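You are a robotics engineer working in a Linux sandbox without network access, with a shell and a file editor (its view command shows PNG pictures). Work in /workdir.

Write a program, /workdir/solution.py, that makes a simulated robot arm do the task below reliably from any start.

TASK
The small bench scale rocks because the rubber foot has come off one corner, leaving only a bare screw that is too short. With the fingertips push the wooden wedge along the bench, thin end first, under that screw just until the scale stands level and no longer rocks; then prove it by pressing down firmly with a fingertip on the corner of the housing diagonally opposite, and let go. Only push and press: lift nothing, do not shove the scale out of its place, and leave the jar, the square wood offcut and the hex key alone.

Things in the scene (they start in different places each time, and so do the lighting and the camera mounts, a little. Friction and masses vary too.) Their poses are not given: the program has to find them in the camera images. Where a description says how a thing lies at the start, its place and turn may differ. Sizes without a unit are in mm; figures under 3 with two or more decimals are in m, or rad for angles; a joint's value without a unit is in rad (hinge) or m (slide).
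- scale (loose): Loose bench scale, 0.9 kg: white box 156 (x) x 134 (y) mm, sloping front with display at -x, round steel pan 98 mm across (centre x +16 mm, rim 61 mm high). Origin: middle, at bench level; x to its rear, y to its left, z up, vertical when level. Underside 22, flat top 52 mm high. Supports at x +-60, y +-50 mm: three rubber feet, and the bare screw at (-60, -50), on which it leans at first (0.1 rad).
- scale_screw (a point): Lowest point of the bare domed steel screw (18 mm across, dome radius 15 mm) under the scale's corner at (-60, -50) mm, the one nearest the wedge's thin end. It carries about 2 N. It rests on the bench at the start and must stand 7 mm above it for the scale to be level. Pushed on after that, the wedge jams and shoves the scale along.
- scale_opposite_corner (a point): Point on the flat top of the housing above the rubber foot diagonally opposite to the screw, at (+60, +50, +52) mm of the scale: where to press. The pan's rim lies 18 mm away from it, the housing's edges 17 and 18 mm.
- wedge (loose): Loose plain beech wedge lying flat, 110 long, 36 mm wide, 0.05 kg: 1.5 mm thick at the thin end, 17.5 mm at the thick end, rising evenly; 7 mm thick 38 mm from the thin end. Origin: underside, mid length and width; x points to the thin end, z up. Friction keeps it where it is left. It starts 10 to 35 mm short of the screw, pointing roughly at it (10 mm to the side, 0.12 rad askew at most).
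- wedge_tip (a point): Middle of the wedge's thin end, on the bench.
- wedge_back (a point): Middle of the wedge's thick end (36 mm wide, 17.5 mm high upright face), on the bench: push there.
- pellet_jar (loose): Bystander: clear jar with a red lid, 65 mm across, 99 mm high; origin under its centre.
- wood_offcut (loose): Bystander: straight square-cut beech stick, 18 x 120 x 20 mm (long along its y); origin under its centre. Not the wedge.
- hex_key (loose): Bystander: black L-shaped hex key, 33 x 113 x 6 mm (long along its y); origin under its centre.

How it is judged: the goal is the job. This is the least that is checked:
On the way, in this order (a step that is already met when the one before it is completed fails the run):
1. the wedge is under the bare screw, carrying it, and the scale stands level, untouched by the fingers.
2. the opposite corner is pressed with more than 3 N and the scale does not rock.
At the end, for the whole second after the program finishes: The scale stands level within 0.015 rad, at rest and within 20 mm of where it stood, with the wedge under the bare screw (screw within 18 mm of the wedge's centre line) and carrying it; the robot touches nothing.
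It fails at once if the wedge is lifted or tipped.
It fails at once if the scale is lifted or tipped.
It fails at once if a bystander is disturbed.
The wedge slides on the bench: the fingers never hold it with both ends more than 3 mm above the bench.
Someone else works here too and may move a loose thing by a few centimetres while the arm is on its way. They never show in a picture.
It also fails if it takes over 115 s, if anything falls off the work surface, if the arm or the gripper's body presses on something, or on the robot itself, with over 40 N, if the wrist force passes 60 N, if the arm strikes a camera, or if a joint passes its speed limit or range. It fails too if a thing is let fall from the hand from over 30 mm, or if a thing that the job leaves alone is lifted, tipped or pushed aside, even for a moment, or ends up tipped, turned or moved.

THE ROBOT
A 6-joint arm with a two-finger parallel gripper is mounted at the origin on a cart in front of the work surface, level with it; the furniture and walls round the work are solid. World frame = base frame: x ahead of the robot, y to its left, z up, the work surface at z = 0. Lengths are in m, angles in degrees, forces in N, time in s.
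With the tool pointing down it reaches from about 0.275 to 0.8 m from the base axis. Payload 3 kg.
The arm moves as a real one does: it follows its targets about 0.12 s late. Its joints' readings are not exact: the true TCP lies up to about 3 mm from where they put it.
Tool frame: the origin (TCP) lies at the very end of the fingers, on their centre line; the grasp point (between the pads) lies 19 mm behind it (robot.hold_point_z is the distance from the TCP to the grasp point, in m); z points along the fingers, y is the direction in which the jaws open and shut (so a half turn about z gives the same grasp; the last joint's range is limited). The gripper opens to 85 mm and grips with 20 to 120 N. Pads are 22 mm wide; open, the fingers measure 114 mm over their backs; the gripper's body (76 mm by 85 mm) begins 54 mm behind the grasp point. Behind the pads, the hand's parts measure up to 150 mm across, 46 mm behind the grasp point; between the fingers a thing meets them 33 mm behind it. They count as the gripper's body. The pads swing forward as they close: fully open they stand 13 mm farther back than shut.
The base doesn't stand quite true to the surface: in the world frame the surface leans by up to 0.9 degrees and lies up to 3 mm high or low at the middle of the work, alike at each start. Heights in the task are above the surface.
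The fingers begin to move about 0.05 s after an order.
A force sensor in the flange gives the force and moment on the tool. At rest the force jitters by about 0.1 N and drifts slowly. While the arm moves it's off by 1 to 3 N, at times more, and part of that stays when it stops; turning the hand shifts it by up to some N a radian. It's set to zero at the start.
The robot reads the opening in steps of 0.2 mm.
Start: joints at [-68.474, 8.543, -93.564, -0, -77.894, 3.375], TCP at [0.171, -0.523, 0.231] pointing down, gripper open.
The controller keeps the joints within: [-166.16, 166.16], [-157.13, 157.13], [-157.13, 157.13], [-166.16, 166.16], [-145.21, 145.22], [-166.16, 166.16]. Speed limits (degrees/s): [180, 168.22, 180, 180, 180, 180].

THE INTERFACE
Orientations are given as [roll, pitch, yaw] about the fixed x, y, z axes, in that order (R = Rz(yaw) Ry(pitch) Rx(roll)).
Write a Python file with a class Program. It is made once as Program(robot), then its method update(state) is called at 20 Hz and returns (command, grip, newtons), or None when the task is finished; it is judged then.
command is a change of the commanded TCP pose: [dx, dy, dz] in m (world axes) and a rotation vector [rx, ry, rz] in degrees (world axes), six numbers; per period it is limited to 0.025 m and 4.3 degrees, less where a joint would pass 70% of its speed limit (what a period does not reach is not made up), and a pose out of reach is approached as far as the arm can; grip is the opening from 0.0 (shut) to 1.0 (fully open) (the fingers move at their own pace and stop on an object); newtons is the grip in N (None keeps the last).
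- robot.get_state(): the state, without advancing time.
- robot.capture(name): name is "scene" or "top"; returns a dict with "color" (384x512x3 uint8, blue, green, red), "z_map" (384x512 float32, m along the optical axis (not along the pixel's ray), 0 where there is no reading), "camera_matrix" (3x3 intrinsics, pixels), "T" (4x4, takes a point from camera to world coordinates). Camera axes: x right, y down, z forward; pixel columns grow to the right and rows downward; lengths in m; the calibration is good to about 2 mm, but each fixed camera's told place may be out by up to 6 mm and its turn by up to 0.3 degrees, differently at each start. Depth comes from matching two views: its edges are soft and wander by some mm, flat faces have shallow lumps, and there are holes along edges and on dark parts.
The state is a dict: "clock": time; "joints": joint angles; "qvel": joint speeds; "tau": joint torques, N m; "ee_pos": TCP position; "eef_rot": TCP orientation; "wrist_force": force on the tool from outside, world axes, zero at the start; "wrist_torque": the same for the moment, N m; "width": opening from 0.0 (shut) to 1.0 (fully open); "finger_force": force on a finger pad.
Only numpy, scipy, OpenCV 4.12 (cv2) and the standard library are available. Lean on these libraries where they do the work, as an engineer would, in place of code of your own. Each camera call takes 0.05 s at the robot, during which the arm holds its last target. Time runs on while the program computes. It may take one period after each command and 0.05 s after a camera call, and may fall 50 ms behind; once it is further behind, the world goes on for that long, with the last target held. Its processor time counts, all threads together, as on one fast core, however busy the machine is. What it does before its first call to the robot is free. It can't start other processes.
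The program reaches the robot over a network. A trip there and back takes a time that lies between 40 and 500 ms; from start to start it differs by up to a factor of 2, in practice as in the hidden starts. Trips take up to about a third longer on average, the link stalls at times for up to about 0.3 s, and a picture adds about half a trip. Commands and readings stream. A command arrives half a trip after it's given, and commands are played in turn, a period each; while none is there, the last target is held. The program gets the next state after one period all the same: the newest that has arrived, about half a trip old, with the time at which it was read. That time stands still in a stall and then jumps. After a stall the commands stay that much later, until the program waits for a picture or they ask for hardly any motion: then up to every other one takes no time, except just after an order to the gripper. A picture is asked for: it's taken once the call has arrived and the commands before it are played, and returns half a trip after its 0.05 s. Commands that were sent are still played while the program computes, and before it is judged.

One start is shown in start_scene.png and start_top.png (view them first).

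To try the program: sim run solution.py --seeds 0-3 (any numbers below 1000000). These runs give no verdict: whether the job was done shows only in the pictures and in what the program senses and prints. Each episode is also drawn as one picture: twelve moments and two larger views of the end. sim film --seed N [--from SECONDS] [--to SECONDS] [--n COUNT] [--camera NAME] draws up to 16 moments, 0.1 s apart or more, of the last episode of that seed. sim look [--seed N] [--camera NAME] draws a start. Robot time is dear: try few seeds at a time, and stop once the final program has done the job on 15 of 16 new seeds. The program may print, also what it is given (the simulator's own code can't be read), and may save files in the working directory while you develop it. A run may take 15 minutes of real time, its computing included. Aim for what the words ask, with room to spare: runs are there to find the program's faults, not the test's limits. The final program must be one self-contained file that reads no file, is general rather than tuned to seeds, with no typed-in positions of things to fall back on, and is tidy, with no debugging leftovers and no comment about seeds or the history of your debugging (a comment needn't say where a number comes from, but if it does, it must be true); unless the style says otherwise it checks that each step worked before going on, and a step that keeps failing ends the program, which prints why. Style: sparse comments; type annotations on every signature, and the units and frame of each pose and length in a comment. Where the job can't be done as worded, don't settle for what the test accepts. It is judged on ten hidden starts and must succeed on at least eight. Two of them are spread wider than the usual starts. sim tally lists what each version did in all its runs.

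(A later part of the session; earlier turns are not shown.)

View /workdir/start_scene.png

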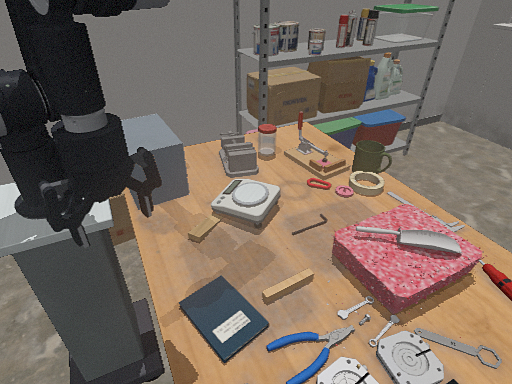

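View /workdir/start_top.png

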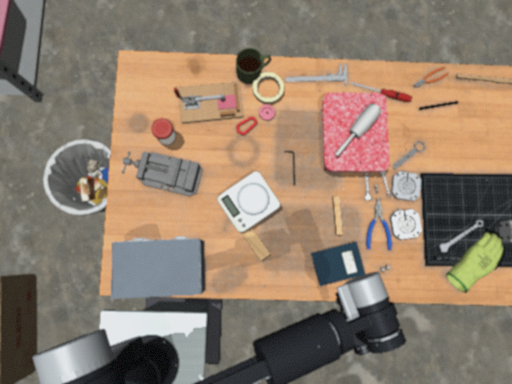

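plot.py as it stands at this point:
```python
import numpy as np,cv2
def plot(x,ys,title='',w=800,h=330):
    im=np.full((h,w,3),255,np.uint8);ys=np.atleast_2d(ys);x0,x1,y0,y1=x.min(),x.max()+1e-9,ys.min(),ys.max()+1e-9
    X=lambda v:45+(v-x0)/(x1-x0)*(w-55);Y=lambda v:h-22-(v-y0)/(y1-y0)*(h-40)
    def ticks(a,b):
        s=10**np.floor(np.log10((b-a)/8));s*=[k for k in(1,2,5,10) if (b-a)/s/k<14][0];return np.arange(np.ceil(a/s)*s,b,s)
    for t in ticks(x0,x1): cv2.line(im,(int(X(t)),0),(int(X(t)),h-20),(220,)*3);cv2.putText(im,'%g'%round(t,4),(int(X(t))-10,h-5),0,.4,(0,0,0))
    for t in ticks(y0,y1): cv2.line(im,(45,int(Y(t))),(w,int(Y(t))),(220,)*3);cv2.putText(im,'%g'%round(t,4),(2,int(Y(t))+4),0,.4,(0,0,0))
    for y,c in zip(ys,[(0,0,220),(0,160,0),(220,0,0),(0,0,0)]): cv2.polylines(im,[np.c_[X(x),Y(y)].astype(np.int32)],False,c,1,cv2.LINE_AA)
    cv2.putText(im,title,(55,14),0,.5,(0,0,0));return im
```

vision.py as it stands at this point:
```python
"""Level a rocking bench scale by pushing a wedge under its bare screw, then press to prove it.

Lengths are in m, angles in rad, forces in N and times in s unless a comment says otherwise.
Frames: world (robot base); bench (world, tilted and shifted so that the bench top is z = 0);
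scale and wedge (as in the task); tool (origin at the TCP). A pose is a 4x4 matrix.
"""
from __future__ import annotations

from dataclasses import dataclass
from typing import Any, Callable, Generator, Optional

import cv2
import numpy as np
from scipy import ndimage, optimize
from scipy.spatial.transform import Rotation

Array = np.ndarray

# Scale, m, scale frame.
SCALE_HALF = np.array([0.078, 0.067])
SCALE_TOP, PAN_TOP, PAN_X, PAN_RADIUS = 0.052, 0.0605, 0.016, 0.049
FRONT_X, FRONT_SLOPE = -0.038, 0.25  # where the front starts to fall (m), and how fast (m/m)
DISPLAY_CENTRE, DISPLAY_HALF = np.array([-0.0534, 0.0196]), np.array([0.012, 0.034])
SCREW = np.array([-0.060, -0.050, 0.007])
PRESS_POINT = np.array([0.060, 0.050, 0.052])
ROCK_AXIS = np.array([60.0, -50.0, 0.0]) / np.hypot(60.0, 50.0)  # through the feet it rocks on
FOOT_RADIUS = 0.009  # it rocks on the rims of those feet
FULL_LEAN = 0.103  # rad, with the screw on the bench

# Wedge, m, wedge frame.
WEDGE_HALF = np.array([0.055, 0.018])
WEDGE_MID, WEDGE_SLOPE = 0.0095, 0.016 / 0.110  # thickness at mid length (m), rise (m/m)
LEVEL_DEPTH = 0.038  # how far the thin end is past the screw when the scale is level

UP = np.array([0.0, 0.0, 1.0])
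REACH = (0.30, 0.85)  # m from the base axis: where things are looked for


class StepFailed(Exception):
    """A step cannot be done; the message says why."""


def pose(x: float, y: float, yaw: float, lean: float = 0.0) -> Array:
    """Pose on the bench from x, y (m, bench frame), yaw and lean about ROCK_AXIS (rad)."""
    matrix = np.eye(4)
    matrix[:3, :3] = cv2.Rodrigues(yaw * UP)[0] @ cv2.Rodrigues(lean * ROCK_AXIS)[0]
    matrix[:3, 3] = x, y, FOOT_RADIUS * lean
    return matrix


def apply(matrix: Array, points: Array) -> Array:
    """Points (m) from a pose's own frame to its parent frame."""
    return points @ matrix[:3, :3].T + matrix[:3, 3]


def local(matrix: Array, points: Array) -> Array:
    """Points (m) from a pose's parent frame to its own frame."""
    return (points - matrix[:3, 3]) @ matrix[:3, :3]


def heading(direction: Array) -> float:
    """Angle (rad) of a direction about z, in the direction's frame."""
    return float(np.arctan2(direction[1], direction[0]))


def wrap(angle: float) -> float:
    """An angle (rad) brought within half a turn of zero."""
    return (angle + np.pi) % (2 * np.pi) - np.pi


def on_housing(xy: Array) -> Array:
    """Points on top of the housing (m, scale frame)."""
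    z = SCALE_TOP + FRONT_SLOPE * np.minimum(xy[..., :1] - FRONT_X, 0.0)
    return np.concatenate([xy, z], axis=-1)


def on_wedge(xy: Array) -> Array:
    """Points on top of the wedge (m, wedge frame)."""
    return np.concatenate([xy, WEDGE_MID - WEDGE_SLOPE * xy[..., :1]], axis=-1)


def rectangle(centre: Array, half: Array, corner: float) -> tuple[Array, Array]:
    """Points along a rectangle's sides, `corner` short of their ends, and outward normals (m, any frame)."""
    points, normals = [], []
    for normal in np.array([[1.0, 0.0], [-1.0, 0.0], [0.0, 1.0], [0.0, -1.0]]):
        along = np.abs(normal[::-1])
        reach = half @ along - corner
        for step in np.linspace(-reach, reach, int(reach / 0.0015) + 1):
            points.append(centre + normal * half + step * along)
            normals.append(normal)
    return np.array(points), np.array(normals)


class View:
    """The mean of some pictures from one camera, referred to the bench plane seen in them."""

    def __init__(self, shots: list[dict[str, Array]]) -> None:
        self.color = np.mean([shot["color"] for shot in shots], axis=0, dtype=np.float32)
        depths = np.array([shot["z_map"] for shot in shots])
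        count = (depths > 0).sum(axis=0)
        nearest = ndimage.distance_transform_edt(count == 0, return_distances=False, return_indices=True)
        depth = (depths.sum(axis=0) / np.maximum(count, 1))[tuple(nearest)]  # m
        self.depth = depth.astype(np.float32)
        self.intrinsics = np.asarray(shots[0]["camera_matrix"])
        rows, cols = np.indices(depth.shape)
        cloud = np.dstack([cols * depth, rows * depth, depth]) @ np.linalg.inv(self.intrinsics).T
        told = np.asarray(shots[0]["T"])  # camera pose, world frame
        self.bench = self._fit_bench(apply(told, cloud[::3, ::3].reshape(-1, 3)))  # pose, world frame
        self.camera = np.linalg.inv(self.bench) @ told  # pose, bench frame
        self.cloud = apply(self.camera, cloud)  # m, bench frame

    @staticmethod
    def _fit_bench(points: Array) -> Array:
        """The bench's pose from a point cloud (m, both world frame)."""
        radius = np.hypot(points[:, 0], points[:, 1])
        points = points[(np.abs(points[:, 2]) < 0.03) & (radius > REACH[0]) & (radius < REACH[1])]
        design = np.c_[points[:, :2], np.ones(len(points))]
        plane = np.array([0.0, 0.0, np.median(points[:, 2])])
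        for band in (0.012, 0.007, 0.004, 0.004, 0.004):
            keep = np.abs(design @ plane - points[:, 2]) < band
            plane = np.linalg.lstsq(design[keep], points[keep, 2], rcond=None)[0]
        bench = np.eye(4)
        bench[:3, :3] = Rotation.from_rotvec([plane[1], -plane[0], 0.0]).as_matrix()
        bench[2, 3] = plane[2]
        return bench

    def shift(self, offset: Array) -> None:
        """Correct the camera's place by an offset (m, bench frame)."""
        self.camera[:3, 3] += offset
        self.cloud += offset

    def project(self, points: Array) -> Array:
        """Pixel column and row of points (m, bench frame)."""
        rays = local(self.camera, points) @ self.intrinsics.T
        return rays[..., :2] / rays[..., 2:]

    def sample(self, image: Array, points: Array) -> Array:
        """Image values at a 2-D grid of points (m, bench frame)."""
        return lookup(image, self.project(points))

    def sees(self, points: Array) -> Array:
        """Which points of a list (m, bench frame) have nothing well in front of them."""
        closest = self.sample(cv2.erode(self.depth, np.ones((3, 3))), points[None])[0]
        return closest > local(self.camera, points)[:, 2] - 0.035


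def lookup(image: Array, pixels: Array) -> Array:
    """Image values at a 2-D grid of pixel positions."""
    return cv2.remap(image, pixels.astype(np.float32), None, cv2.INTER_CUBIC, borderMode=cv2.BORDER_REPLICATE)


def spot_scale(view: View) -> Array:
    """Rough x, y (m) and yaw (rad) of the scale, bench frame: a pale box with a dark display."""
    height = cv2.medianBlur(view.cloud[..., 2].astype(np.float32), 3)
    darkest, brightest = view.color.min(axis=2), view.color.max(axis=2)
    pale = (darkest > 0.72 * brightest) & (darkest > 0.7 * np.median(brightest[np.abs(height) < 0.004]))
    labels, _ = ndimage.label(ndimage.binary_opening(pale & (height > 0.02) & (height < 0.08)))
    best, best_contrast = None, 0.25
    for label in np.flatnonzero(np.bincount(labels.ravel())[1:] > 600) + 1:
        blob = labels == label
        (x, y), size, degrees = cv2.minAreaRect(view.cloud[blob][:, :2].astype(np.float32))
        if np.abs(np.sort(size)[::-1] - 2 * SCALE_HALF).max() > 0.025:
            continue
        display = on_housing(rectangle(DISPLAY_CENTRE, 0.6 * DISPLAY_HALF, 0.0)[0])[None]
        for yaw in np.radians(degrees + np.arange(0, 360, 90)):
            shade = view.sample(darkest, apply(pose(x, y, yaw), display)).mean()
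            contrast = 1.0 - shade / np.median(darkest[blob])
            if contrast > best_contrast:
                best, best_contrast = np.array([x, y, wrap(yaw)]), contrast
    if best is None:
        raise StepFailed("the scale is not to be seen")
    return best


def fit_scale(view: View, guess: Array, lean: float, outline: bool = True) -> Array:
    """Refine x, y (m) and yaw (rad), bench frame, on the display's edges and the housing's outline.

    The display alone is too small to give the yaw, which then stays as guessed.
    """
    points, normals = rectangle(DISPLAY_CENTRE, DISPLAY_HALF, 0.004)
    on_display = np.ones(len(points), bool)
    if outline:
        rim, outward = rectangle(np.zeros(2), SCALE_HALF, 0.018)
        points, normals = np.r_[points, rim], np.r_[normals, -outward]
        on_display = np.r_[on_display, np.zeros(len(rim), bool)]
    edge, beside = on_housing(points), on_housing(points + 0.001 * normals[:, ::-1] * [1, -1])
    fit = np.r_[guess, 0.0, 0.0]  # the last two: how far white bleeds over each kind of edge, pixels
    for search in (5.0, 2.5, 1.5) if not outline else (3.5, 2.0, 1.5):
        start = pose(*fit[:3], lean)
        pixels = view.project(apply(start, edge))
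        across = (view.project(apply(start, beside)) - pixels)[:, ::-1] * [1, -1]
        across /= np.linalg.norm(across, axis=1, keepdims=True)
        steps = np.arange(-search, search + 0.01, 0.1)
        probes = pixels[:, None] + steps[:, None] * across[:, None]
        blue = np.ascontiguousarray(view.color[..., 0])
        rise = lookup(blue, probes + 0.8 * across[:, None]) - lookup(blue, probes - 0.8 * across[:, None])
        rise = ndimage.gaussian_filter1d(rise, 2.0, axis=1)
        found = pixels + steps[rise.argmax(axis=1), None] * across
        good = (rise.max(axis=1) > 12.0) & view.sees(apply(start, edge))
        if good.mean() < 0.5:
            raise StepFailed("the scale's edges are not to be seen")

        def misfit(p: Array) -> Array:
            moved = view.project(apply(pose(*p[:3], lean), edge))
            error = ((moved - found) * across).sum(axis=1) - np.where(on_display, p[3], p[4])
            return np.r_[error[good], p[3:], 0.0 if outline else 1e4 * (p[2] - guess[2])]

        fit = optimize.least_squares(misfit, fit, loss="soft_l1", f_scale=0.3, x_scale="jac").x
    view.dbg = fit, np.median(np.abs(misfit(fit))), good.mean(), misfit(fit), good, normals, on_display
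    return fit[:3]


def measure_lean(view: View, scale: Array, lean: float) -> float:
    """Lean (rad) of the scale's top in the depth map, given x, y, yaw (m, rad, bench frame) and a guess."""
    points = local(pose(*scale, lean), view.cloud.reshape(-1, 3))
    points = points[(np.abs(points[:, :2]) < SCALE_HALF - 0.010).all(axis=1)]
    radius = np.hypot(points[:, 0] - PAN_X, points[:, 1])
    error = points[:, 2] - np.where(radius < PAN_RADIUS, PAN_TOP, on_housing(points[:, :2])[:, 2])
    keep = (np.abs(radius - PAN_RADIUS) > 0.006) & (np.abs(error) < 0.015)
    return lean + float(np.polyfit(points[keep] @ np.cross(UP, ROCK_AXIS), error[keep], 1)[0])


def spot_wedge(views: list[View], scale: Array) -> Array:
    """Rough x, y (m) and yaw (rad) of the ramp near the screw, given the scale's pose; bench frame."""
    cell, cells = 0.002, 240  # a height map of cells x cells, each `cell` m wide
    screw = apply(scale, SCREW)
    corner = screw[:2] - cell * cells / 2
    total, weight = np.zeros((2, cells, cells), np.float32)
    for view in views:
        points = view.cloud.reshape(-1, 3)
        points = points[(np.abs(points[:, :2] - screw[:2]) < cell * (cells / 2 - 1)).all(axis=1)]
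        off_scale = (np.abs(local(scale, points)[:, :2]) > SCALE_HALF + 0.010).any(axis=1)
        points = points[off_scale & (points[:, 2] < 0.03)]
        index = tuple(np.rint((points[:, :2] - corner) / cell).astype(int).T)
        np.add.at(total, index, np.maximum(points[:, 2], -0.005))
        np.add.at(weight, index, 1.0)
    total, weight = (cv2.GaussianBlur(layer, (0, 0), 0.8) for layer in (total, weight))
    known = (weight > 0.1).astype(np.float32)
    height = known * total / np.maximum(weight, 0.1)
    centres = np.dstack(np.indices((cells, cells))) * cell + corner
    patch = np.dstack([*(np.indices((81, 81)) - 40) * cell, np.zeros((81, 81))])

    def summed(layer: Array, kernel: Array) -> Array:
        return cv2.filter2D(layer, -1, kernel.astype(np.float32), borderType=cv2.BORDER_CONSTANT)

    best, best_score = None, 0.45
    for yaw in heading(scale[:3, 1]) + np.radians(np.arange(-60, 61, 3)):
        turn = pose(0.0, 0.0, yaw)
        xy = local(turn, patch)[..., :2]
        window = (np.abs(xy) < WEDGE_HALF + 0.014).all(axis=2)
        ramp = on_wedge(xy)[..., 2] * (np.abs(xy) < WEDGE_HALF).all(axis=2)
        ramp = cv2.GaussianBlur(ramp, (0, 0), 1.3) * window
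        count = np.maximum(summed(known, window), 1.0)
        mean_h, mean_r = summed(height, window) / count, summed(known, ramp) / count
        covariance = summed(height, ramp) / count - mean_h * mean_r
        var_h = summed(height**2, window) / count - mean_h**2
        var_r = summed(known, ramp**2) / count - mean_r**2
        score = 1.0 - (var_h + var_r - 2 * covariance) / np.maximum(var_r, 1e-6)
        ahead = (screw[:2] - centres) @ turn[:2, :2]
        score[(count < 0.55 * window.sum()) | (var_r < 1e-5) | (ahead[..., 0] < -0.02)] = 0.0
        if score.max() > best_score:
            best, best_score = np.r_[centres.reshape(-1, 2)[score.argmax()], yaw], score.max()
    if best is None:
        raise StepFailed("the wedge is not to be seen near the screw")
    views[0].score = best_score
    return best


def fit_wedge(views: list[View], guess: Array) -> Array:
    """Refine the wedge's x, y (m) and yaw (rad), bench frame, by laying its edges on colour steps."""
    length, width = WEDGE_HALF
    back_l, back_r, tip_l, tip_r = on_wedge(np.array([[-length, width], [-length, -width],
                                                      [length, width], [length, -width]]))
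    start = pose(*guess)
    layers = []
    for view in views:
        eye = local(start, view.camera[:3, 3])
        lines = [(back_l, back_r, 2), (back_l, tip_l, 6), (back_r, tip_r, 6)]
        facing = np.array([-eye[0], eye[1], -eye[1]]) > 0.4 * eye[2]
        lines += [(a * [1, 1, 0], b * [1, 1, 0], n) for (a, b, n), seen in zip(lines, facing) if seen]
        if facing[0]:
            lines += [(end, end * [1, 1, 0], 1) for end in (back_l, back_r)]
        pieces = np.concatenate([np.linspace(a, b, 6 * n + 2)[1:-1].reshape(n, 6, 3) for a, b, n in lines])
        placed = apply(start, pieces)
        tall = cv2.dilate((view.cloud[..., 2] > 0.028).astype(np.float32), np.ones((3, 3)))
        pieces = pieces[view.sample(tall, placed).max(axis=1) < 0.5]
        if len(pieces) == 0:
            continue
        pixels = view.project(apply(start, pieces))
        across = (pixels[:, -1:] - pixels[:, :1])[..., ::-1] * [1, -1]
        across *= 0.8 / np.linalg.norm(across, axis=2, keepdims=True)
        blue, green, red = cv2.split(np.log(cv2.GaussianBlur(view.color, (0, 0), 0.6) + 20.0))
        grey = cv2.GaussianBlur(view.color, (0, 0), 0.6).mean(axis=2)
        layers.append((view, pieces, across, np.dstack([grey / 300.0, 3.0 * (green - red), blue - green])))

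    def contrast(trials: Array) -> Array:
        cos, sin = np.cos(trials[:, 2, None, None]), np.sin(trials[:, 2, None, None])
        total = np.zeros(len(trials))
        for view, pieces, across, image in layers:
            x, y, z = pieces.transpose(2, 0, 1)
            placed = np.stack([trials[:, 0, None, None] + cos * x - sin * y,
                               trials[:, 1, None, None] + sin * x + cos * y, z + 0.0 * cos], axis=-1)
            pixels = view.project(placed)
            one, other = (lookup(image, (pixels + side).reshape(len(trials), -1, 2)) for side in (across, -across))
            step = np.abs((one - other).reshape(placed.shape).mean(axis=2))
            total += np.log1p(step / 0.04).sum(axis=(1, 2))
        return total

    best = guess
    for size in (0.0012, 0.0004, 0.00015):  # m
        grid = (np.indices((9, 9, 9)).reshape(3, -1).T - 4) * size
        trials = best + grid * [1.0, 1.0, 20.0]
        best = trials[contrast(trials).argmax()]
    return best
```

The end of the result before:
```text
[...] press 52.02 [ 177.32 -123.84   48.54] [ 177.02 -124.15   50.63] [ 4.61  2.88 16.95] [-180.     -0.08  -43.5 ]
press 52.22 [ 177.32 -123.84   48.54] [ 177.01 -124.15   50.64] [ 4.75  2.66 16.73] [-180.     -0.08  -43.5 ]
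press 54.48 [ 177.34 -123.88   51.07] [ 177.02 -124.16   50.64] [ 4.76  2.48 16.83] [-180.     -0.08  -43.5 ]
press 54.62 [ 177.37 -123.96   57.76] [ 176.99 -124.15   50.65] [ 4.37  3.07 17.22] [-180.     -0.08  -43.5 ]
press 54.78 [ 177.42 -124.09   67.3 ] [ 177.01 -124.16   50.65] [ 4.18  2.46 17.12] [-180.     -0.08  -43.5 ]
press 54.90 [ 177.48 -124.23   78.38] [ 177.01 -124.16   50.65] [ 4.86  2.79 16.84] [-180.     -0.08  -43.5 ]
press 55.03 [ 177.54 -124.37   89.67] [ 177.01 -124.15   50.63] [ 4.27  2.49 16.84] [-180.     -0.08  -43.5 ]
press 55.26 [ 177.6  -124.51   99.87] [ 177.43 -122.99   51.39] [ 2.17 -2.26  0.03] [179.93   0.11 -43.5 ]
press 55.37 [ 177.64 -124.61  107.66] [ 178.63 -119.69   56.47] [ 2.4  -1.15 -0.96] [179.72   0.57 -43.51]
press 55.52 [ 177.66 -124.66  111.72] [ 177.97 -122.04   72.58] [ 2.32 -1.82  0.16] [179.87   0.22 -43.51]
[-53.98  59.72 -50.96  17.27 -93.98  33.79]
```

```bash
cd /workdir; cat > t4.py <<'E'
import pickle
from vision import *
from plot import plot
cols=[];pics=[]
for i in (0,1):
    log,caps,(M,gap)=pickle.load(open(f'data/e{i}.pkl','rb'))
    g=lambda k:np.array([l[2][k] for l in log]);t=g('clock');m=t>5
    cols.append(np.vstack([plot(t[m],g('tau')[m,j],f'tau{j+1}',h=230) for j in range(3)]))
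    r=[]
    for j in (1,2,3,4,5):
        v=View(caps[j]['top']);st=caps[j]['st'];R=Rotation.from_euler('xyz',st['eef_rot'],degrees=True).as_matrix()
        p=local(v.bench,st['ee_pos'])+[0,0,(.0048,.0021)[i]];R=v.bench[:3,:3].T@R
        z,y=np.mgrid[.03:-.05:320j,.04:-.04:320j]
        im=v.sample(v.color,np.stack([-.011+0*z,y,z],-1)@R.T+p);im=(255*(im.clip(0,255)/255)**.7).astype(np.uint8)
        cv2.line(im,(160,0),(160,320),(255,0,0));cv2.line(im,(0,120),(320,120),(255,0,0));r.append(im)
    pics.append(np.hstack(r))
cv2.imwrite('pics/a.png',np.vstack([np.hstack(cols)]+pics))
E
python3 t4.py
```

View /workdir/pics/a.png

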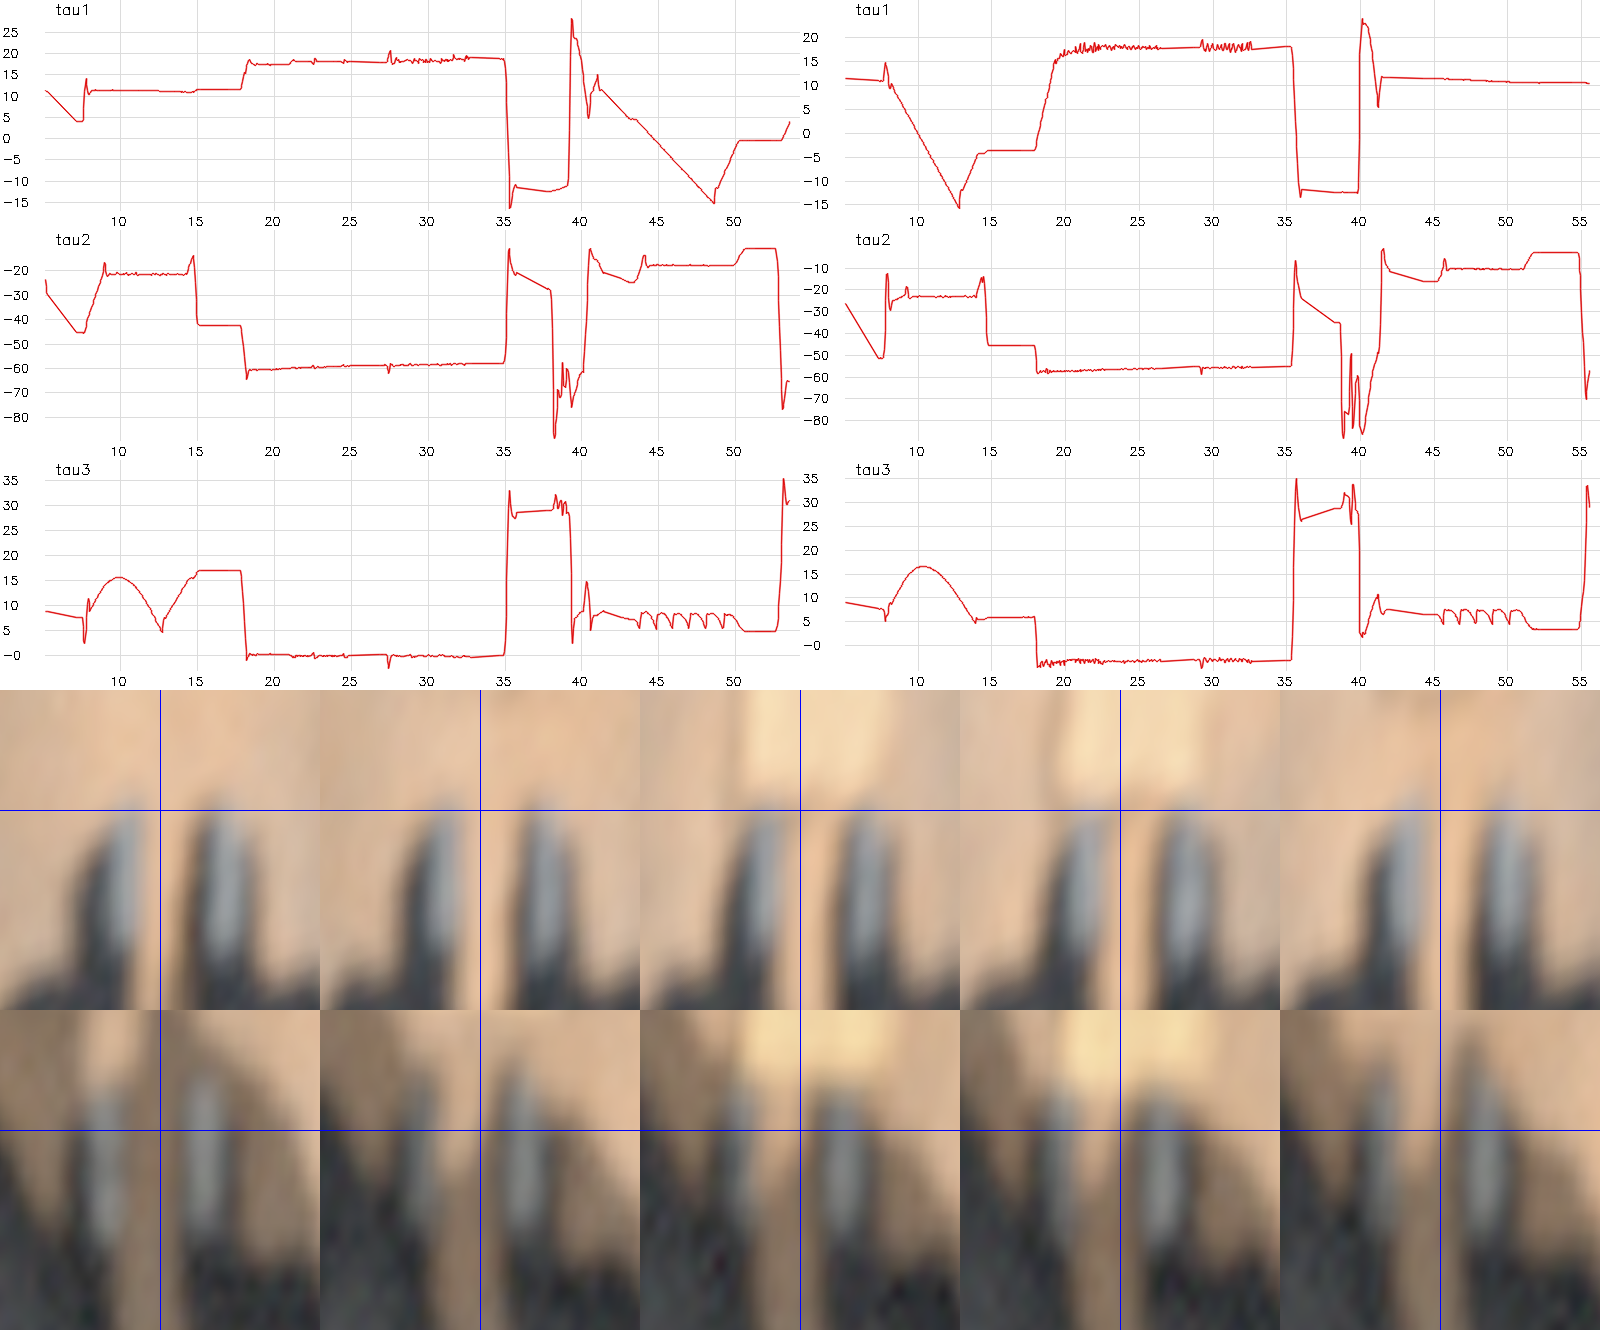

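```bash
cd /workdir; cat > build0.py <<'E'
s=open('vision.py').read()
s=s.replace("    view.dbg = fit, np.median(np.abs(misfit(fit))), good.mean(), misfit(fit), good, normals, on_display\n","").replace("    views[0].score = best_score\n","")
s=s.replace("from dataclasses import dataclass\n","")
s=s.replace("Array = np.ndarray\n","Array = np.ndarray\nSteps = Generator[Array, None, Any]  # yields one command a period\n")
s=s.replace("darkest > 0.7 * np.median","darkest > 0.25 * np.median").replace("darkest > 0.72 * brightest","darkest > 0.68 * brightest")
s=s.replace("""shots: list[dict[str, Array]]) -> None:
""","""shots: list[dict[str, Array]], earlier: Optional[View] = None) -> None:
""")
a=s.index("        told = np.asarray");b=s.index("        self.cloud = apply")
s=s[:a]+'''        if earlier is None:
            told = np.asarray(shots[0]["T"])  # camera pose, world frame
            self.bench = self._fit_bench(apply(told, cloud[::3, ::3].reshape(-1, 3)))  # pose, world frame
            self.camera = np.linalg.inv(self.bench) @ told  # pose, bench frame
        else:
            self.bench, self.camera = earlier.bench, earlier.camera
'''+s[b:]
s=s.replace('''UP = np.array''','''# Hand.
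PAD_HALF_WIDTH, PAD_THICKNESS, PUSH_GAP, FULL_GAP = 0.011, 0.0075, 0.016, 0.085  # m, tool frame
PUSH_TILT = np.radians(30.0)  # leaning back, so that the top camera sees fingertips and wedge
SKIM, HOVER, TRAVEL = 0.003, 0.040, 0.125  # m, from the bench up to the fingers' lowest point
RUN_UP = 0.014  # m of free travel before a push, to take up the joints' friction

PERIOD, TIME_LIMIT = 0.05, 115.0
UP = np.array''')
s+='''

def spot_fingertips(view: View, tool: Array) -> Array:
    """Where the grey fingertips are seen, less where the tool pose puts them (m, bench frame)."""
    cell, half, margin = 0.0005, 48, 36  # m; template half size and search range, cells
    eye, tip = view.camera[:3, 3], tool[:3, 3]
    plane = pose(*tip[:2], heading(tool[:3, 2]))
    plane[2, 3] = tip[2]
    grid = (np.indices((2 * (half + margin) + 1,) * 2) - half - margin) * cell
    blue, _, red = cv2.split(view.sample(view.color, apply(plane, np.dstack([grid[1], grid[0], 0 * grid[0]]))))
    warmth = (red - blue) / (red + blue + 10.0)
    greyness = -np.clip(warmth, np.percentile(warmth, 10), np.percentile(warmth[:, half + margin:], 35))
    shape = np.zeros((2 * half + 1,) * 2, np.float32)
    for side in (-1.0, 1.0):
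        box = [[x, side * (PUSH_GAP / 2 + y), z] for x in (-PAD_HALF_WIDTH, PAD_HALF_WIDTH)
               for y, z in ((0.0, 0.0), (PAD_THICKNESS, 0.0), (0.0, -0.04), (2 * PAD_THICKNESS, -0.04))]
        rays = apply(tool, np.array(box)) - eye
        flat = local(plane, eye + rays * (tip[2] - eye[2]) / rays[:, 2:])[:, :2]
        cv2.fillConvexPoly(shape, cv2.convexHull(np.rint(flat / cell + half).astype(np.int32)), 1.0)
    template = cv2.GaussianBlur(shape, (0, 0), 0.0025 / cell)
    behind = half // 2
    _, score, _, at = cv2.minMaxLoc(cv2.matchTemplate(greyness[:, behind:], template[:, behind:],
                                                      cv2.TM_CCOEFF_NORMED))
    if score < 0.6:
        raise StepFailed("the fingertips are not to be seen")
    return plane[:3, :2] @ (np.array(at) - margin) * cell


def lean_at(depth: float) -> float:
    """The scale's lean (rad) with the wedge's thin end `depth` (m) past the screw."""
    return FULL_LEAN * float(np.clip((LEVEL_DEPTH - depth) * WEDGE_SLOPE / SCREW[2], 0.0, 1.0))


def hand_pose(point: Array, yaw: float, tilt: float) -> Array:
    """Tool pose with the TCP over `point` and the pads' lowest edge at its height (m, rad, bench frame).

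    The fingers stand side by side, face along `yaw` and lean back by `tilt`.
    """
    matrix = np.eye(4)
    matrix[:3, :3] = Rotation.from_euler("yz", [np.pi - tilt, yaw]).as_matrix()
    matrix[:3, 3] = point + UP * PAD_HALF_WIDTH * np.sin(tilt)
    return matrix


def shifted(matrix: Array, offset: Array) -> Array:
    """A pose moved by an offset (m, in its parent frame)."""
    moved = matrix.copy()
    moved[:3, 3] += offset
    return moved


class Arm:
    """Motions of the tool, given in the bench frame."""

    def __init__(self, state: dict[str, Any]) -> None:
        self.state = state
        self.bench = np.eye(4)  # bench pose, world frame as the joints read it
        self.sent = self.tool()  # commanded tool pose, world frame
        self.gap = PUSH_GAP  # m between the pads

    def tool(self) -> Array:
        """Measured tool pose (m, bench frame)."""
        matrix = np.eye(4)
        matrix[:3, :3] = Rotation.from_euler("xyz", self.state["eef_rot"], degrees=True).as_matrix()
        matrix[:3, 3] = self.state["ee_pos"]
        return np.linalg.inv(self.bench) @ matrix

    def target(self) -> Array:
        """Commanded tool pose (m, bench frame)."""
        return np.linalg.inv(self.bench) @ self.sent

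    def feel(self, direction: Array) -> tuple[float, float]:
        """The TCP's position along a direction (m, bench frame) and the force against it (N, not zeroed)."""
        return self.tool()[:3, 3] @ direction, -self.state["wrist_force"] @ self.bench[:3, :3] @ direction

    def step(self, offset: Array, turn: Array = np.zeros(3)) -> Array:
        """The command for an offset (m) and a rotation vector (rad), bench frame."""
        offset, turn = self.bench[:3, :3] @ offset, self.bench[:3, :3] @ turn
        self.sent[:3, 3] += offset
        self.sent[:3, :3] = Rotation.from_rotvec(turn).as_matrix() @ self.sent[:3, :3]
        return np.r_[offset, np.degrees(turn)]

    def wait(self, seconds: float) -> Steps:
        for _ in range(round(seconds / PERIOD)):
            yield np.zeros(6)

    def move(self, goal: Array, speed: float) -> Steps:
        """Ease along a straight line to a pose (m, bench frame) at a mean speed (m/s)."""
        start = self.target()
        offset = goal[:3, 3] - start[:3, 3]
        turn = Rotation.from_matrix(goal[:3, :3] @ start[:3, :3].T).as_rotvec()
        seconds = max(np.linalg.norm(offset) / speed, np.linalg.norm(turn) / 0.7, 0.3)
        phase = np.linspace(0.0, 1.0, int(seconds / PERIOD) + 2)
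        for share in np.diff(phase**2 * (3 - 2 * phase)):
            yield self.step(share * offset, share * turn)

    def rise(self, height: float) -> Steps:
        """Go straight up until the TCP is at least `height` (m) above the bench."""
        start = self.target()
        if start[2, 3] < height:
            yield from self.move(shifted(start, UP * (height - start[2, 3])), 0.10)

    def settle(self) -> Steps:
        """Wait until the hand stands at its target."""
        for _ in range(round(4.0 / PERIOD)):
            error = np.linalg.norm((self.tool() - self.target())[:3, 3])  # m
            if error < 0.002 and np.abs(self.state["qvel"]).max() < 0.6:
                return
            yield np.zeros(6)
        raise StepFailed("the hand does not reach its target")

    def probe(self, direction: Array, distance: float, speed: float, stop: Callable[[Array], bool]) -> Steps:
        """Advance up to `distance` (m) along a direction (bench frame) at `speed` (m/s), until `stop`.

        The trace given to `stop` has a row from feel() for each reading. Returns it, and whether it stopped.
        """
        trace, clock, stopped = [self.feel(direction)], self.state["clock"], False
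        periods = max(round(distance / speed / PERIOD), 1)
        left, lag = periods, round(1.0 / PERIOD)  # the readings trail the commands
        while lag:
            if left and not stopped:
                left -= 1
                yield self.step(direction * distance / periods)
            else:
                lag -= 1
                yield np.zeros(6)
            if self.state["clock"] > clock:
                clock = self.state["clock"]
                trace.append(self.feel(direction))
                stopped = stopped or stop(np.array(trace))
        return np.array(trace), stopped


def load(trace: Array) -> Array:
    """A trace's forces (N), zeroed on its start."""
    return trace[:, 1] - np.median(trace[:20, 1])


def exceeds(newtons: float) -> Callable[[Array], bool]:
    return lambda trace: load(trace)[-2:].min() > newtons


def jammed(trace: Array, sliding_from: float) -> bool:
    """Whether the force has stepped up from what sliding took past `sliding_from` (m along the push)."""
    sliding = trace[(trace[:, 0] > sliding_from) & (trace[:, 0] < trace[-1, 0] - 0.001), 1]
    return len(sliding) >= 8 and np.median(trace[-5:, 1]) > np.median(sliding) + 1.2


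class Program:
    def __init__(self, robot: Any) -> None:
        self.robot = robot
        self.arm = Arm(robot.get_state())
        self.views: dict[str, View] = {}
        self.scale = np.eye(4)  # pose, bench frame
        self.wedge = np.eye(4)  # pose, bench frame
        self.steps = self.run()

    def update(self, state: dict[str, Any]) -> Optional[tuple[Array, float, float]]:
        self.arm.state = state
        command = next(self.steps, None)
        return None if command is None else (command, self.arm.gap / FULL_GAP, 40.0)

    def run(self) -> Steps:
        try:
            self.survey()
            yield from self.approach()
            yield from self.calibrate()
            yield from self.aim()
            yield from self.insert()
            give = yield from self.press()
            print(f"done: the corner gave {give * 1000:.2f} mm")
        except StepFailed as reason:
            print(f"stopped: {reason}")
            yield from self.arm.rise(TRAVEL)

    def capture(self, name: str, count: int) -> View:
        self.views[name] = View([self.robot.capture(name) for _ in range(count)], self.views.get(name))
        self.arm.state = self.robot.get_state()
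        return self.views[name]

    def screw_on_wedge(self) -> tuple[float, float]:
        """How far the screw is behind the wedge's thin end and left of its centre line (m, wedge frame)."""
        x, y, _ = local(self.wedge, apply(self.scale, SCREW))
        return WEDGE_HALF[0] - x, y

    def behind_wedge(self, gap: float, height: float) -> Array:
        """Tool pose (bench frame) with the fingertips `gap` behind the thick end and `height` up (m)."""
        x = -WEDGE_HALF[0] - gap - PAD_HALF_WIDTH * np.cos(PUSH_TILT)
        return hand_pose(apply(self.wedge, np.array([x, 0.0, height])), heading(self.wedge[:3, 0]), PUSH_TILT)

    def survey(self) -> None:
        """Find bench, scale and wedge, and bring the two cameras to agree on the scale's place."""
        top, side = self.capture("top", 2), self.capture("scene", 1)
        scale = fit_scale(top, spot_scale(top), FULL_LEAN)
        mismatch = (scale - fit_scale(side, scale, FULL_LEAN, outline=False)) * [1, 1, 0]  # m, bench frame
        side.shift(mismatch)
        self.scale = pose(*scale, FULL_LEAN)
        self.wedge = pose(*fit_wedge([top, side], spot_wedge([top, side], self.scale)))
        benches = np.array([top.bench, side.bench])
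        self.arm.bench[:3, :3] = Rotation.from_matrix(benches[:, :3, :3]).mean().as_matrix()
        self.arm.bench[:3, 3] = benches[:, :3, 3].mean(axis=0) - mismatch / 2

    def look(self, pushed: bool = False) -> Steps:
        """Find scale and wedge again; returns how far the thick end is from where it was thought (m)."""
        yield from self.arm.settle()
        top = self.capture("top", 2)
        lean = lean_at(self.screw_on_wedge()[0]) if pushed else FULL_LEAN
        self.scale = pose(*fit_scale(top, spot_scale(top), lean), lean)
        before = self.wedge
        guess = np.r_[before[:2, 3], heading(before[:3, 0])] if pushed else spot_wedge([top], self.scale)
        self.wedge = pose(*fit_wedge([top], guess))
        back = np.array([-WEDGE_HALF[0], 0.0, 0.0])
        return np.linalg.norm(apply(self.wedge, back) - apply(before, back))

    def approach(self) -> Steps:
        """Hover behind the wedge, following it if it has been moved."""
        yield from self.arm.move(self.behind_wedge(0.022, TRAVEL), 0.20)
        for _ in range(4):
            yield from self.arm.move(self.behind_wedge(0.022, HOVER), 0.10)
            if (yield from self.look()) < 0.008:
                return
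        raise StepFailed("the wedge keeps changing place")

    def calibrate(self) -> Steps:
        """Tie the joints' readings to the bench frame: height by touch, place by sight."""
        arm = self.arm
        yield from arm.move(self.behind_wedge(0.022, 0.012), 0.06)
        yield from arm.settle()
        _, touched = yield from arm.probe(-UP, 0.026, 0.004, exceeds(2.0))
        if not touched:
            raise StepFailed("the bench was not felt")
        arm.bench[2, 3] += arm.tool()[2, 3] - PAD_HALF_WIDTH * np.sin(PUSH_TILT)
        yield from arm.move(self.behind_wedge(0.022, 0.012), 0.04)
        yield from self.look()
        arm.bench[:3, 3] -= arm.bench[:3, :3] @ spot_fingertips(self.views["top"], arm.tool())

    def aim(self) -> Steps:
        """Nudge the wedge's side until it points at the screw."""
        arm = self.arm
        for _ in range(4):
            depth, aside = self.screw_on_wedge()
            if abs(aside) < 0.011:
                return
            contact = min(0.015, 0.003 - depth)  # m, wedge frame x: clear of the housing
            pivot = -0.050  # m, wedge frame x: it swings about its heavy end
            stroke = aside * (contact - pivot) / (WEDGE_HALF[0] - depth - pivot)  # m, wedge frame y
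            touching = -np.sign(aside) * (WEDGE_HALF[1] + PUSH_GAP / 2 + PAD_THICKNESS)
            clear = touching - np.sign(aside) * 0.010
            x = contact + PAD_HALF_WIDTH * np.cos(PUSH_TILT)
            yield from arm.rise(HOVER)
            for y, height, speed in ((clear, HOVER, 0.10), (clear, SKIM - 0.001, 0.04),
                                     (touching + stroke, SKIM - 0.001, 0.015), (clear, SKIM, 0.04), (clear, HOVER, 0.10)):
                point = apply(self.wedge, np.array([x, y, height]))
                yield from arm.move(hand_pose(point, heading(self.wedge[:3, 0]), PUSH_TILT), speed)
                yield from arm.wait(0.2)
            yield from arm.move(self.behind_wedge(0.022, HOVER), 0.10)
            yield from self.look()
        raise StepFailed("the wedge cannot be aimed at the screw")

    def push(self, depth: float, speed: float, stop: Callable[[Array], bool]) -> Steps:
        pass

    def insert(self) -> Steps:
        arm = self.arm
        yield from arm.move(self.behind_wedge(RUN_UP, SKIM), 0.03)
        yield from arm.settle()
        depth, aside = self.screw_on_wedge()
        course = np.array([2 * WEDGE_HALF[0] - depth, aside + np.clip(aside, -0.004, 0.004), 0.0])
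        course /= np.linalg.norm(course)
        direction = self.wedge[:3, :3] @ course
        _, blocked = yield from arm.probe(direction, (RUN_UP + 0.027 - depth) / course[0], 0.012, exceeds(8.0))
        if blocked:
            raise StepFailed("the wedge does not slide under the screw")
        contact = arm.tool()[:3, 3]
        self.wedge = shifted(self.wedge, (contact - self.behind_wedge(0.0, SKIM)[:3, 3]) * [1, 1, 0])
        yield from arm.move(shifted(arm.target(), -direction * (RUN_UP + 0.002)), 0.03)
        yield from self.look(pushed=True)
        depth, _ = self.screw_on_wedge()
        slack = (contact - arm.target()[:3, 3]) @ direction
        yield from arm.move(shifted(arm.target(), direction * (slack - 0.003)), 0.012)
        _, jam = yield from arm.probe(direction, 0.003 + LEVEL_DEPTH + 0.005 - depth, 0.0025,
                                      lambda trace: jammed(trace, contact @ direction + 0.001))
        self.wedge = shifted(self.wedge, (arm.tool()[:3, 3] - contact) * [1, 1, 0])
        yield from arm.move(shifted(arm.target(), -direction * (RUN_UP + 0.004)), 0.03)
        yield from self.look(pushed=True)

    def press(self) -> Steps:
        """Press the corner opposite the screw and let go; returns how far it gave (m)."""
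        arm = self.arm
        yield from arm.rise(TRAVEL)
        arm.gap = 0.0
        corner = apply(self.scale, PRESS_POINT)
        yaw = heading(corner - apply(self.scale, np.array([PAN_X, 0.0, 0.0]))) + np.pi / 2
        yield from arm.move(hand_pose(np.r_[corner[:2], TRAVEL], yaw, 0.0), 0.18)
        yield from arm.move(hand_pose(corner + UP * 0.006, yaw, 0.0), 0.06)
        yield from arm.settle()
        trace, touched = yield from arm.probe(-UP, 0.016, 0.0018, exceeds(4.5))
        yield from arm.wait(1.0)
        yield from arm.rise(TRAVEL)
        force = load(trace)
        return trace[-1, 0] - trace[np.flatnonzero(force < 0.7)[-1] + 1, 0]
'''
open('solution.py','w').write(s)
E
python3 build0.py
cat > dev_tail.py <<'E'

import pickle
np.set_printoptions(precision=1,suppress=True,linewidth=200)
REC={'shots':[],'traces':[],'log':[],'looks':[]}
_probe=Arm.probe
def probe(self,d,dist,v,stop):
    tr,st=yield from _probe(self,d,dist,v,stop)
    REC['traces'].append((d,tr,st));print('  probe t=%.1f went %.1f of %.1f stop=%s F=%.1f z=%.1f'%(self.state['clock'],(tr[-1,0]-tr[0,0])*1e3,dist*1e3,st,load(tr)[-1],self.tool()[2,3]*1e3))
    return tr,st
Arm.probe=probe
_sf=spot_fingertips
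def spot_fingertips(v,t):
    o=_sf(v,t);print('  tips',o*1e3);return o
class Rob:
    def __init__(s,r): s.r=r;s.get_state=r.get_state
    def capture(s,n):
        c=s.r.capture(n);REC['shots'].append((n,c));return c
Base=Program
class Program(Base):
    def __init__(s,r): super().__init__(Rob(r))
    def show(s,tag):
        f=lambda M:np.r_[M[:2,3],heading(M[:3,0])]*1e3
        print(tag,'t=%.1f'%s.arm.state['clock'],'S',f(s.scale),'W',f(s.wedge),'screw',np.array(s.screw_on_wedge())*1e3)
        REC['looks'].append((len(REC['shots']),s.scale,s.wedge,s.arm.tool(),{k:v.camera for k,v in s.views.items()}))
    def survey(s): super().survey();s.show('survey')
    def look(s,*a,**k):
        e=np.array(s.screw_on_wedge())*1e3
        r=yield from super().look(*a,**k);s.show('look exp %s'%e);return r
    def update(s,st):
        c=super().update(st);REC['log'].append((st,s.arm.tool(),s.arm.target()))
        if c is None:
            k='%08d'%(abs(int(REC['shots'][0][1]['T'][0,3]*1e9))%10**8);print('KEY',k)
            pickle.dump(REC,open(f'/workdir/data/k{k}.pkl','wb'))
        return c
E
cat > go.sh <<'E'
#!/bin/bash
cd /workdir; cat solution.py dev_tail.py $2 > dev.py; sim run dev.py --seeds $1 > last.txt 2>&1; cat last.txt
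awk '/^seed [0-9]+:/{s=$2;sub(":","",s)} /KEY/{print "mv data/k"$2".pkl data/r"s".pkl"}' last.txt | sh
E
cat > t5.py <<'E'
import pickle,sys
from solution import *
from plot import plot
rows=[]
for i in sys.argv[1:]:
    R=pickle.load(open(f'data/r{i}.pkl','rb'));T=R['traces'][-3:]
    r=[plot((t[:,0]-t[-1,0])*1e3,load(t).clip(-2,7),f'seed {i} stop={s}',w=520,h=200) for d,t,s in T]
    rows.append(np.hstack(r+[np.zeros((200,520,3),np.uint8)]*(3-len(r))))
cv2.imwrite('pics/a.png',np.vstack(rows))
E
chmod +x go.sh; ./go.sh 2-6; python3 t5.py 2 3 4 5 6
```

View /workdir/pics/a.png

```text
seed 2: ran (47.95 s, 2.17 s of it while the program computed)
  peaks (forces smoothed over 0.04 s; joint_speed as a share of its limit): {'wrist_N': 34.06, 'joint_speed': 0.27}
  printed:
    survey t=1.3 S [ 529.1 -246.5 -863.2] W [ 402.2 -280.4  606.7] screw [-12.4  10.2]
    look exp [-12.4  10.2] t=6.5 S [ 529.1 -246.5 -863.6] W [ 400.7 -282.3  587.3] screw [-14.6  12.3]
      probe t=13.7 went 15.7 of 26.0 stop=True F=33.4 z=2.2
    look exp [-14.6  12.3] t=15.7 S [ 529.2 -246.5 -863.4] W [ 400.7 -282.1  604.6] screw [-14.6  10.9]
      tips [-1.4  0.3  0. ]
      probe t=23.1 went 56.2 of 56.0 stop=False F=1.5 z=9.1
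    look exp [27.   4.5] t=25.3 S [ 529.3 -246.5 -861.1] W [ 435.6 -251.3  602.6] screw [31.4  5.2]
      probe t=33.3 went 24.3 of 14.6 stop=True F=1.4 z=9.2
    look exp [43.   3.7] t=35.6 S [ 530.4 -245.5 -875.8] W [ 443.7 -243.1  620.6] screw [40.2  3.8]
      probe t=44.6 went 5.0 of 16.0 stop=True F=11.6 z=53.6
    done: the corner gave 0.13 mm
    KEY 21403357
seed 3: ran (52.54 s, 2.15 s of it while the program computed)
  peaks (forces smoothed over 0.04 s; joint_speed as a share of its limit): {'wrist_N': 39.15, 'joint_speed': 0.26}
  printed:
    survey t=1.9 S [ 472.4 -211.3 -554.1] W [ 348.4 -283.6  945.6] screw [-21.7  -1.9]
    look exp [-21.7  -1.9] t=7.6 S [ 472.4 -211.2 -553.9] W [ 348.6 -284.8  942. ] screw [-22.5  -0.7]
      probe t=14.8 went 14.7 of 26.0 stop=True F=36.9 z=2.9
    look exp [-22.5  -0.7] t=18.2 S [ 472.4 -211.2 -553.7] W [ 348.8 -284.6  938.6] screw [-22.3  -0.4]
      tips [-0.  -4.3  0. ]
      probe t=26.2 went 63.6 of 63.3 stop=False F=1.7 z=9.1
    look exp [26.9  0.2] t=29.0 S [ 472.3 -211.3 -552.5] W [ 380.5 -241.7  927.6] screw [30.9  0.1]
      probe t=37.1 went 26.2 of 15.1 stop=True F=3.2 z=9.1
    look exp [43.  0.] t=40.1 S [ 472.6 -210.6 -559.8] W [ 387.  -232.   943.6] screw [41.5 -0.3]
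      probe t=49.0 went 4.0 of 16.0 stop=True F=18.4 z=54.5
    done: the corner gave 0.19 mm
    KEY 36714421
seed 4: ran (47.03 s, 2.12 s of it while the program computed)
  peaks (forces smoothed over 0.04 s; joint_speed as a share of its limit): {'wrist_N': 22.5, 'joint_speed': 0.31}
  printed:
    survey t=1.5 S [ 590.8 -235.3 -626.8] W [ 470.8 -306.1  889.5] screw [-21.9   8.6]
    look exp [-21.9   8.6] t=6.5 S [ 590.8 -235.3 -626.2] W [ 469.  -308.   877.4] screw [-24.4   9.3]
      probe t=12.3 went 10.2 of 26.0 stop=True F=22.1 z=7.4
    look exp [-24.4   9.3] t=14.4 S [ 590.8 -235.3 -626.7] W [ 469.  -307.7  879.6] screw [-24.3   9. ]
      tips [-6.  -0.2  0. ]
      probe t=22.6 went 65.8 of 65.6 stop=False F=1.1 z=9.1
    look exp [26.9  2.9] t=24.7 S [ 590.8 -235.4 -624.1] W [ 499.3 -263.1  879.6] screw [29.3  3.8]
      probe t=33.1 went 23.3 of 16.7 stop=True F=3.2 z=9.1
    look exp [41.6  2.6] t=35.3 S [ 590.9 -234.9 -630.5] W [ 506.1 -252.8  891.6] screw [40.6  2.7]
      probe t=43.5 went 3.9 of 16.0 stop=True F=5.8 z=54.6
    done: the corner gave 0.05 mm
    KEY 37713086
seed 5: ran (46.7 s, 2.2 s of it while the program computed)
  peaks (forces smoothed over 0.04 s; joint_speed as a share of its limit): {'wrist_N': 15.25, 'joint_speed': 0.25}
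  printed:
    survey t=1.4 S [ 582.1 -324.2 -249.6] W [ 493.2 -419.5 1210.7] screw [-8.8  4.5]
    look exp [-8.8  4.5] t=6.2 S [ 582.1 -324.2 -249.8] W [ 492.1 -419.8 1186.2] screw [-9.4  5.2]
      probe t=13.1 went 13.9 of 26.0 stop=True F=15.3 z=3.8
    look exp [-9.4  5.2] t=15.2 S [ 582.1 -324.2 -249.9] W [ 492.  -420.1 1183.8] screw [-9.7  5.4]
      tips [-0.5 -2.5  0. ]
      probe t=22.2 went 51.8 of 50.9 stop=False F=0.9 z=9.1
    look exp [26.9  1.6] t=24.3 S [ 582.  -324.3 -247.8] W [ 505.7 -383.1 1155.8] screw [29.9  4.8]
      probe t=32.7 went 22.0 of 16.1 stop=True F=3.0 z=9.0
    look exp [42.2  3.5] t=34.8 S [ 582.1 -323.6 -256.2] W [ 509.1 -371.1 1177.8] screw [40.9  3.4]
      probe t=43.3 went 4.4 of 16.0 stop=True F=6.7 z=54.1
    done: the corner gave 0.04 mm
    KEY 11768807
seed 6: ran (60.73 s, 2.73 s of it while the program computed)
  peaks (forces smoothed over 0.04 s; joint_speed as a share of its limit): {'wrist_N': 19.6, 'joint_speed': 0.25}
  printed:
    survey t=1.6 S [ 537.5 -286.6 -269.8] W [ 458.8 -390.7 1261.2] screw [-15.4  14.7]
    look exp [-15.4  14.7] t=6.4 S [ 537.6 -286.6 -270. ] W [ 458.4 -391.8 1258.1] screw [-16.5  14.9]
      probe t=13.9 went 16.5 of 26.0 stop=True F=17.9 z=1.0
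    look exp [-16.5  14.9] t=16.4 S [ 537.6 -286.6 -269.8] W [ 458.3 -391.7 1255.8] screw [-16.5  14.9]
      tips [ 3. -2.  0.]
    look exp [-16.5  14.9] t=25.6 S [ 537.6 -286.6 -270.3] W [ 452.2 -389.2 1414.8] screw [-16.4  -2.9]
      probe t=34.1 went 57.4 of 57.4 stop=False F=1.6 z=9.1
    look exp [26.8 -0.1] t=36.4 S [ 537.4 -286.8 -267.4] W [ 460.4 -346.4 1441.8] screw [27.3 -2.3]
      probe t=46.0 went 28.5 of 18.7 stop=True F=2.4 z=9.1
    look exp [42.8 -1.2] t=48.7 S [ 537.8 -285.  -287.7] W [ 465.6 -331.1 1364.8] screw [40.   2.7]
      probe t=57.2 went 4.6 of 16.0 stop=True F=6.3 z=53.8
    done: the corner gave 0.01 mm
    KEY 19537636
seed 2 drawn, picture: /workdir/pics/film_15_2.png
seed 3 drawn, picture: /workdir/pics/film_15_3.png
seed 4 drawn, picture: /workdir/pics/film_15_4.png
seed 5 drawn, picture: /workdir/pics/film_15_5.png
seed 6 drawn, picture: /workdir/pics/film_15_6.png
5 run
```

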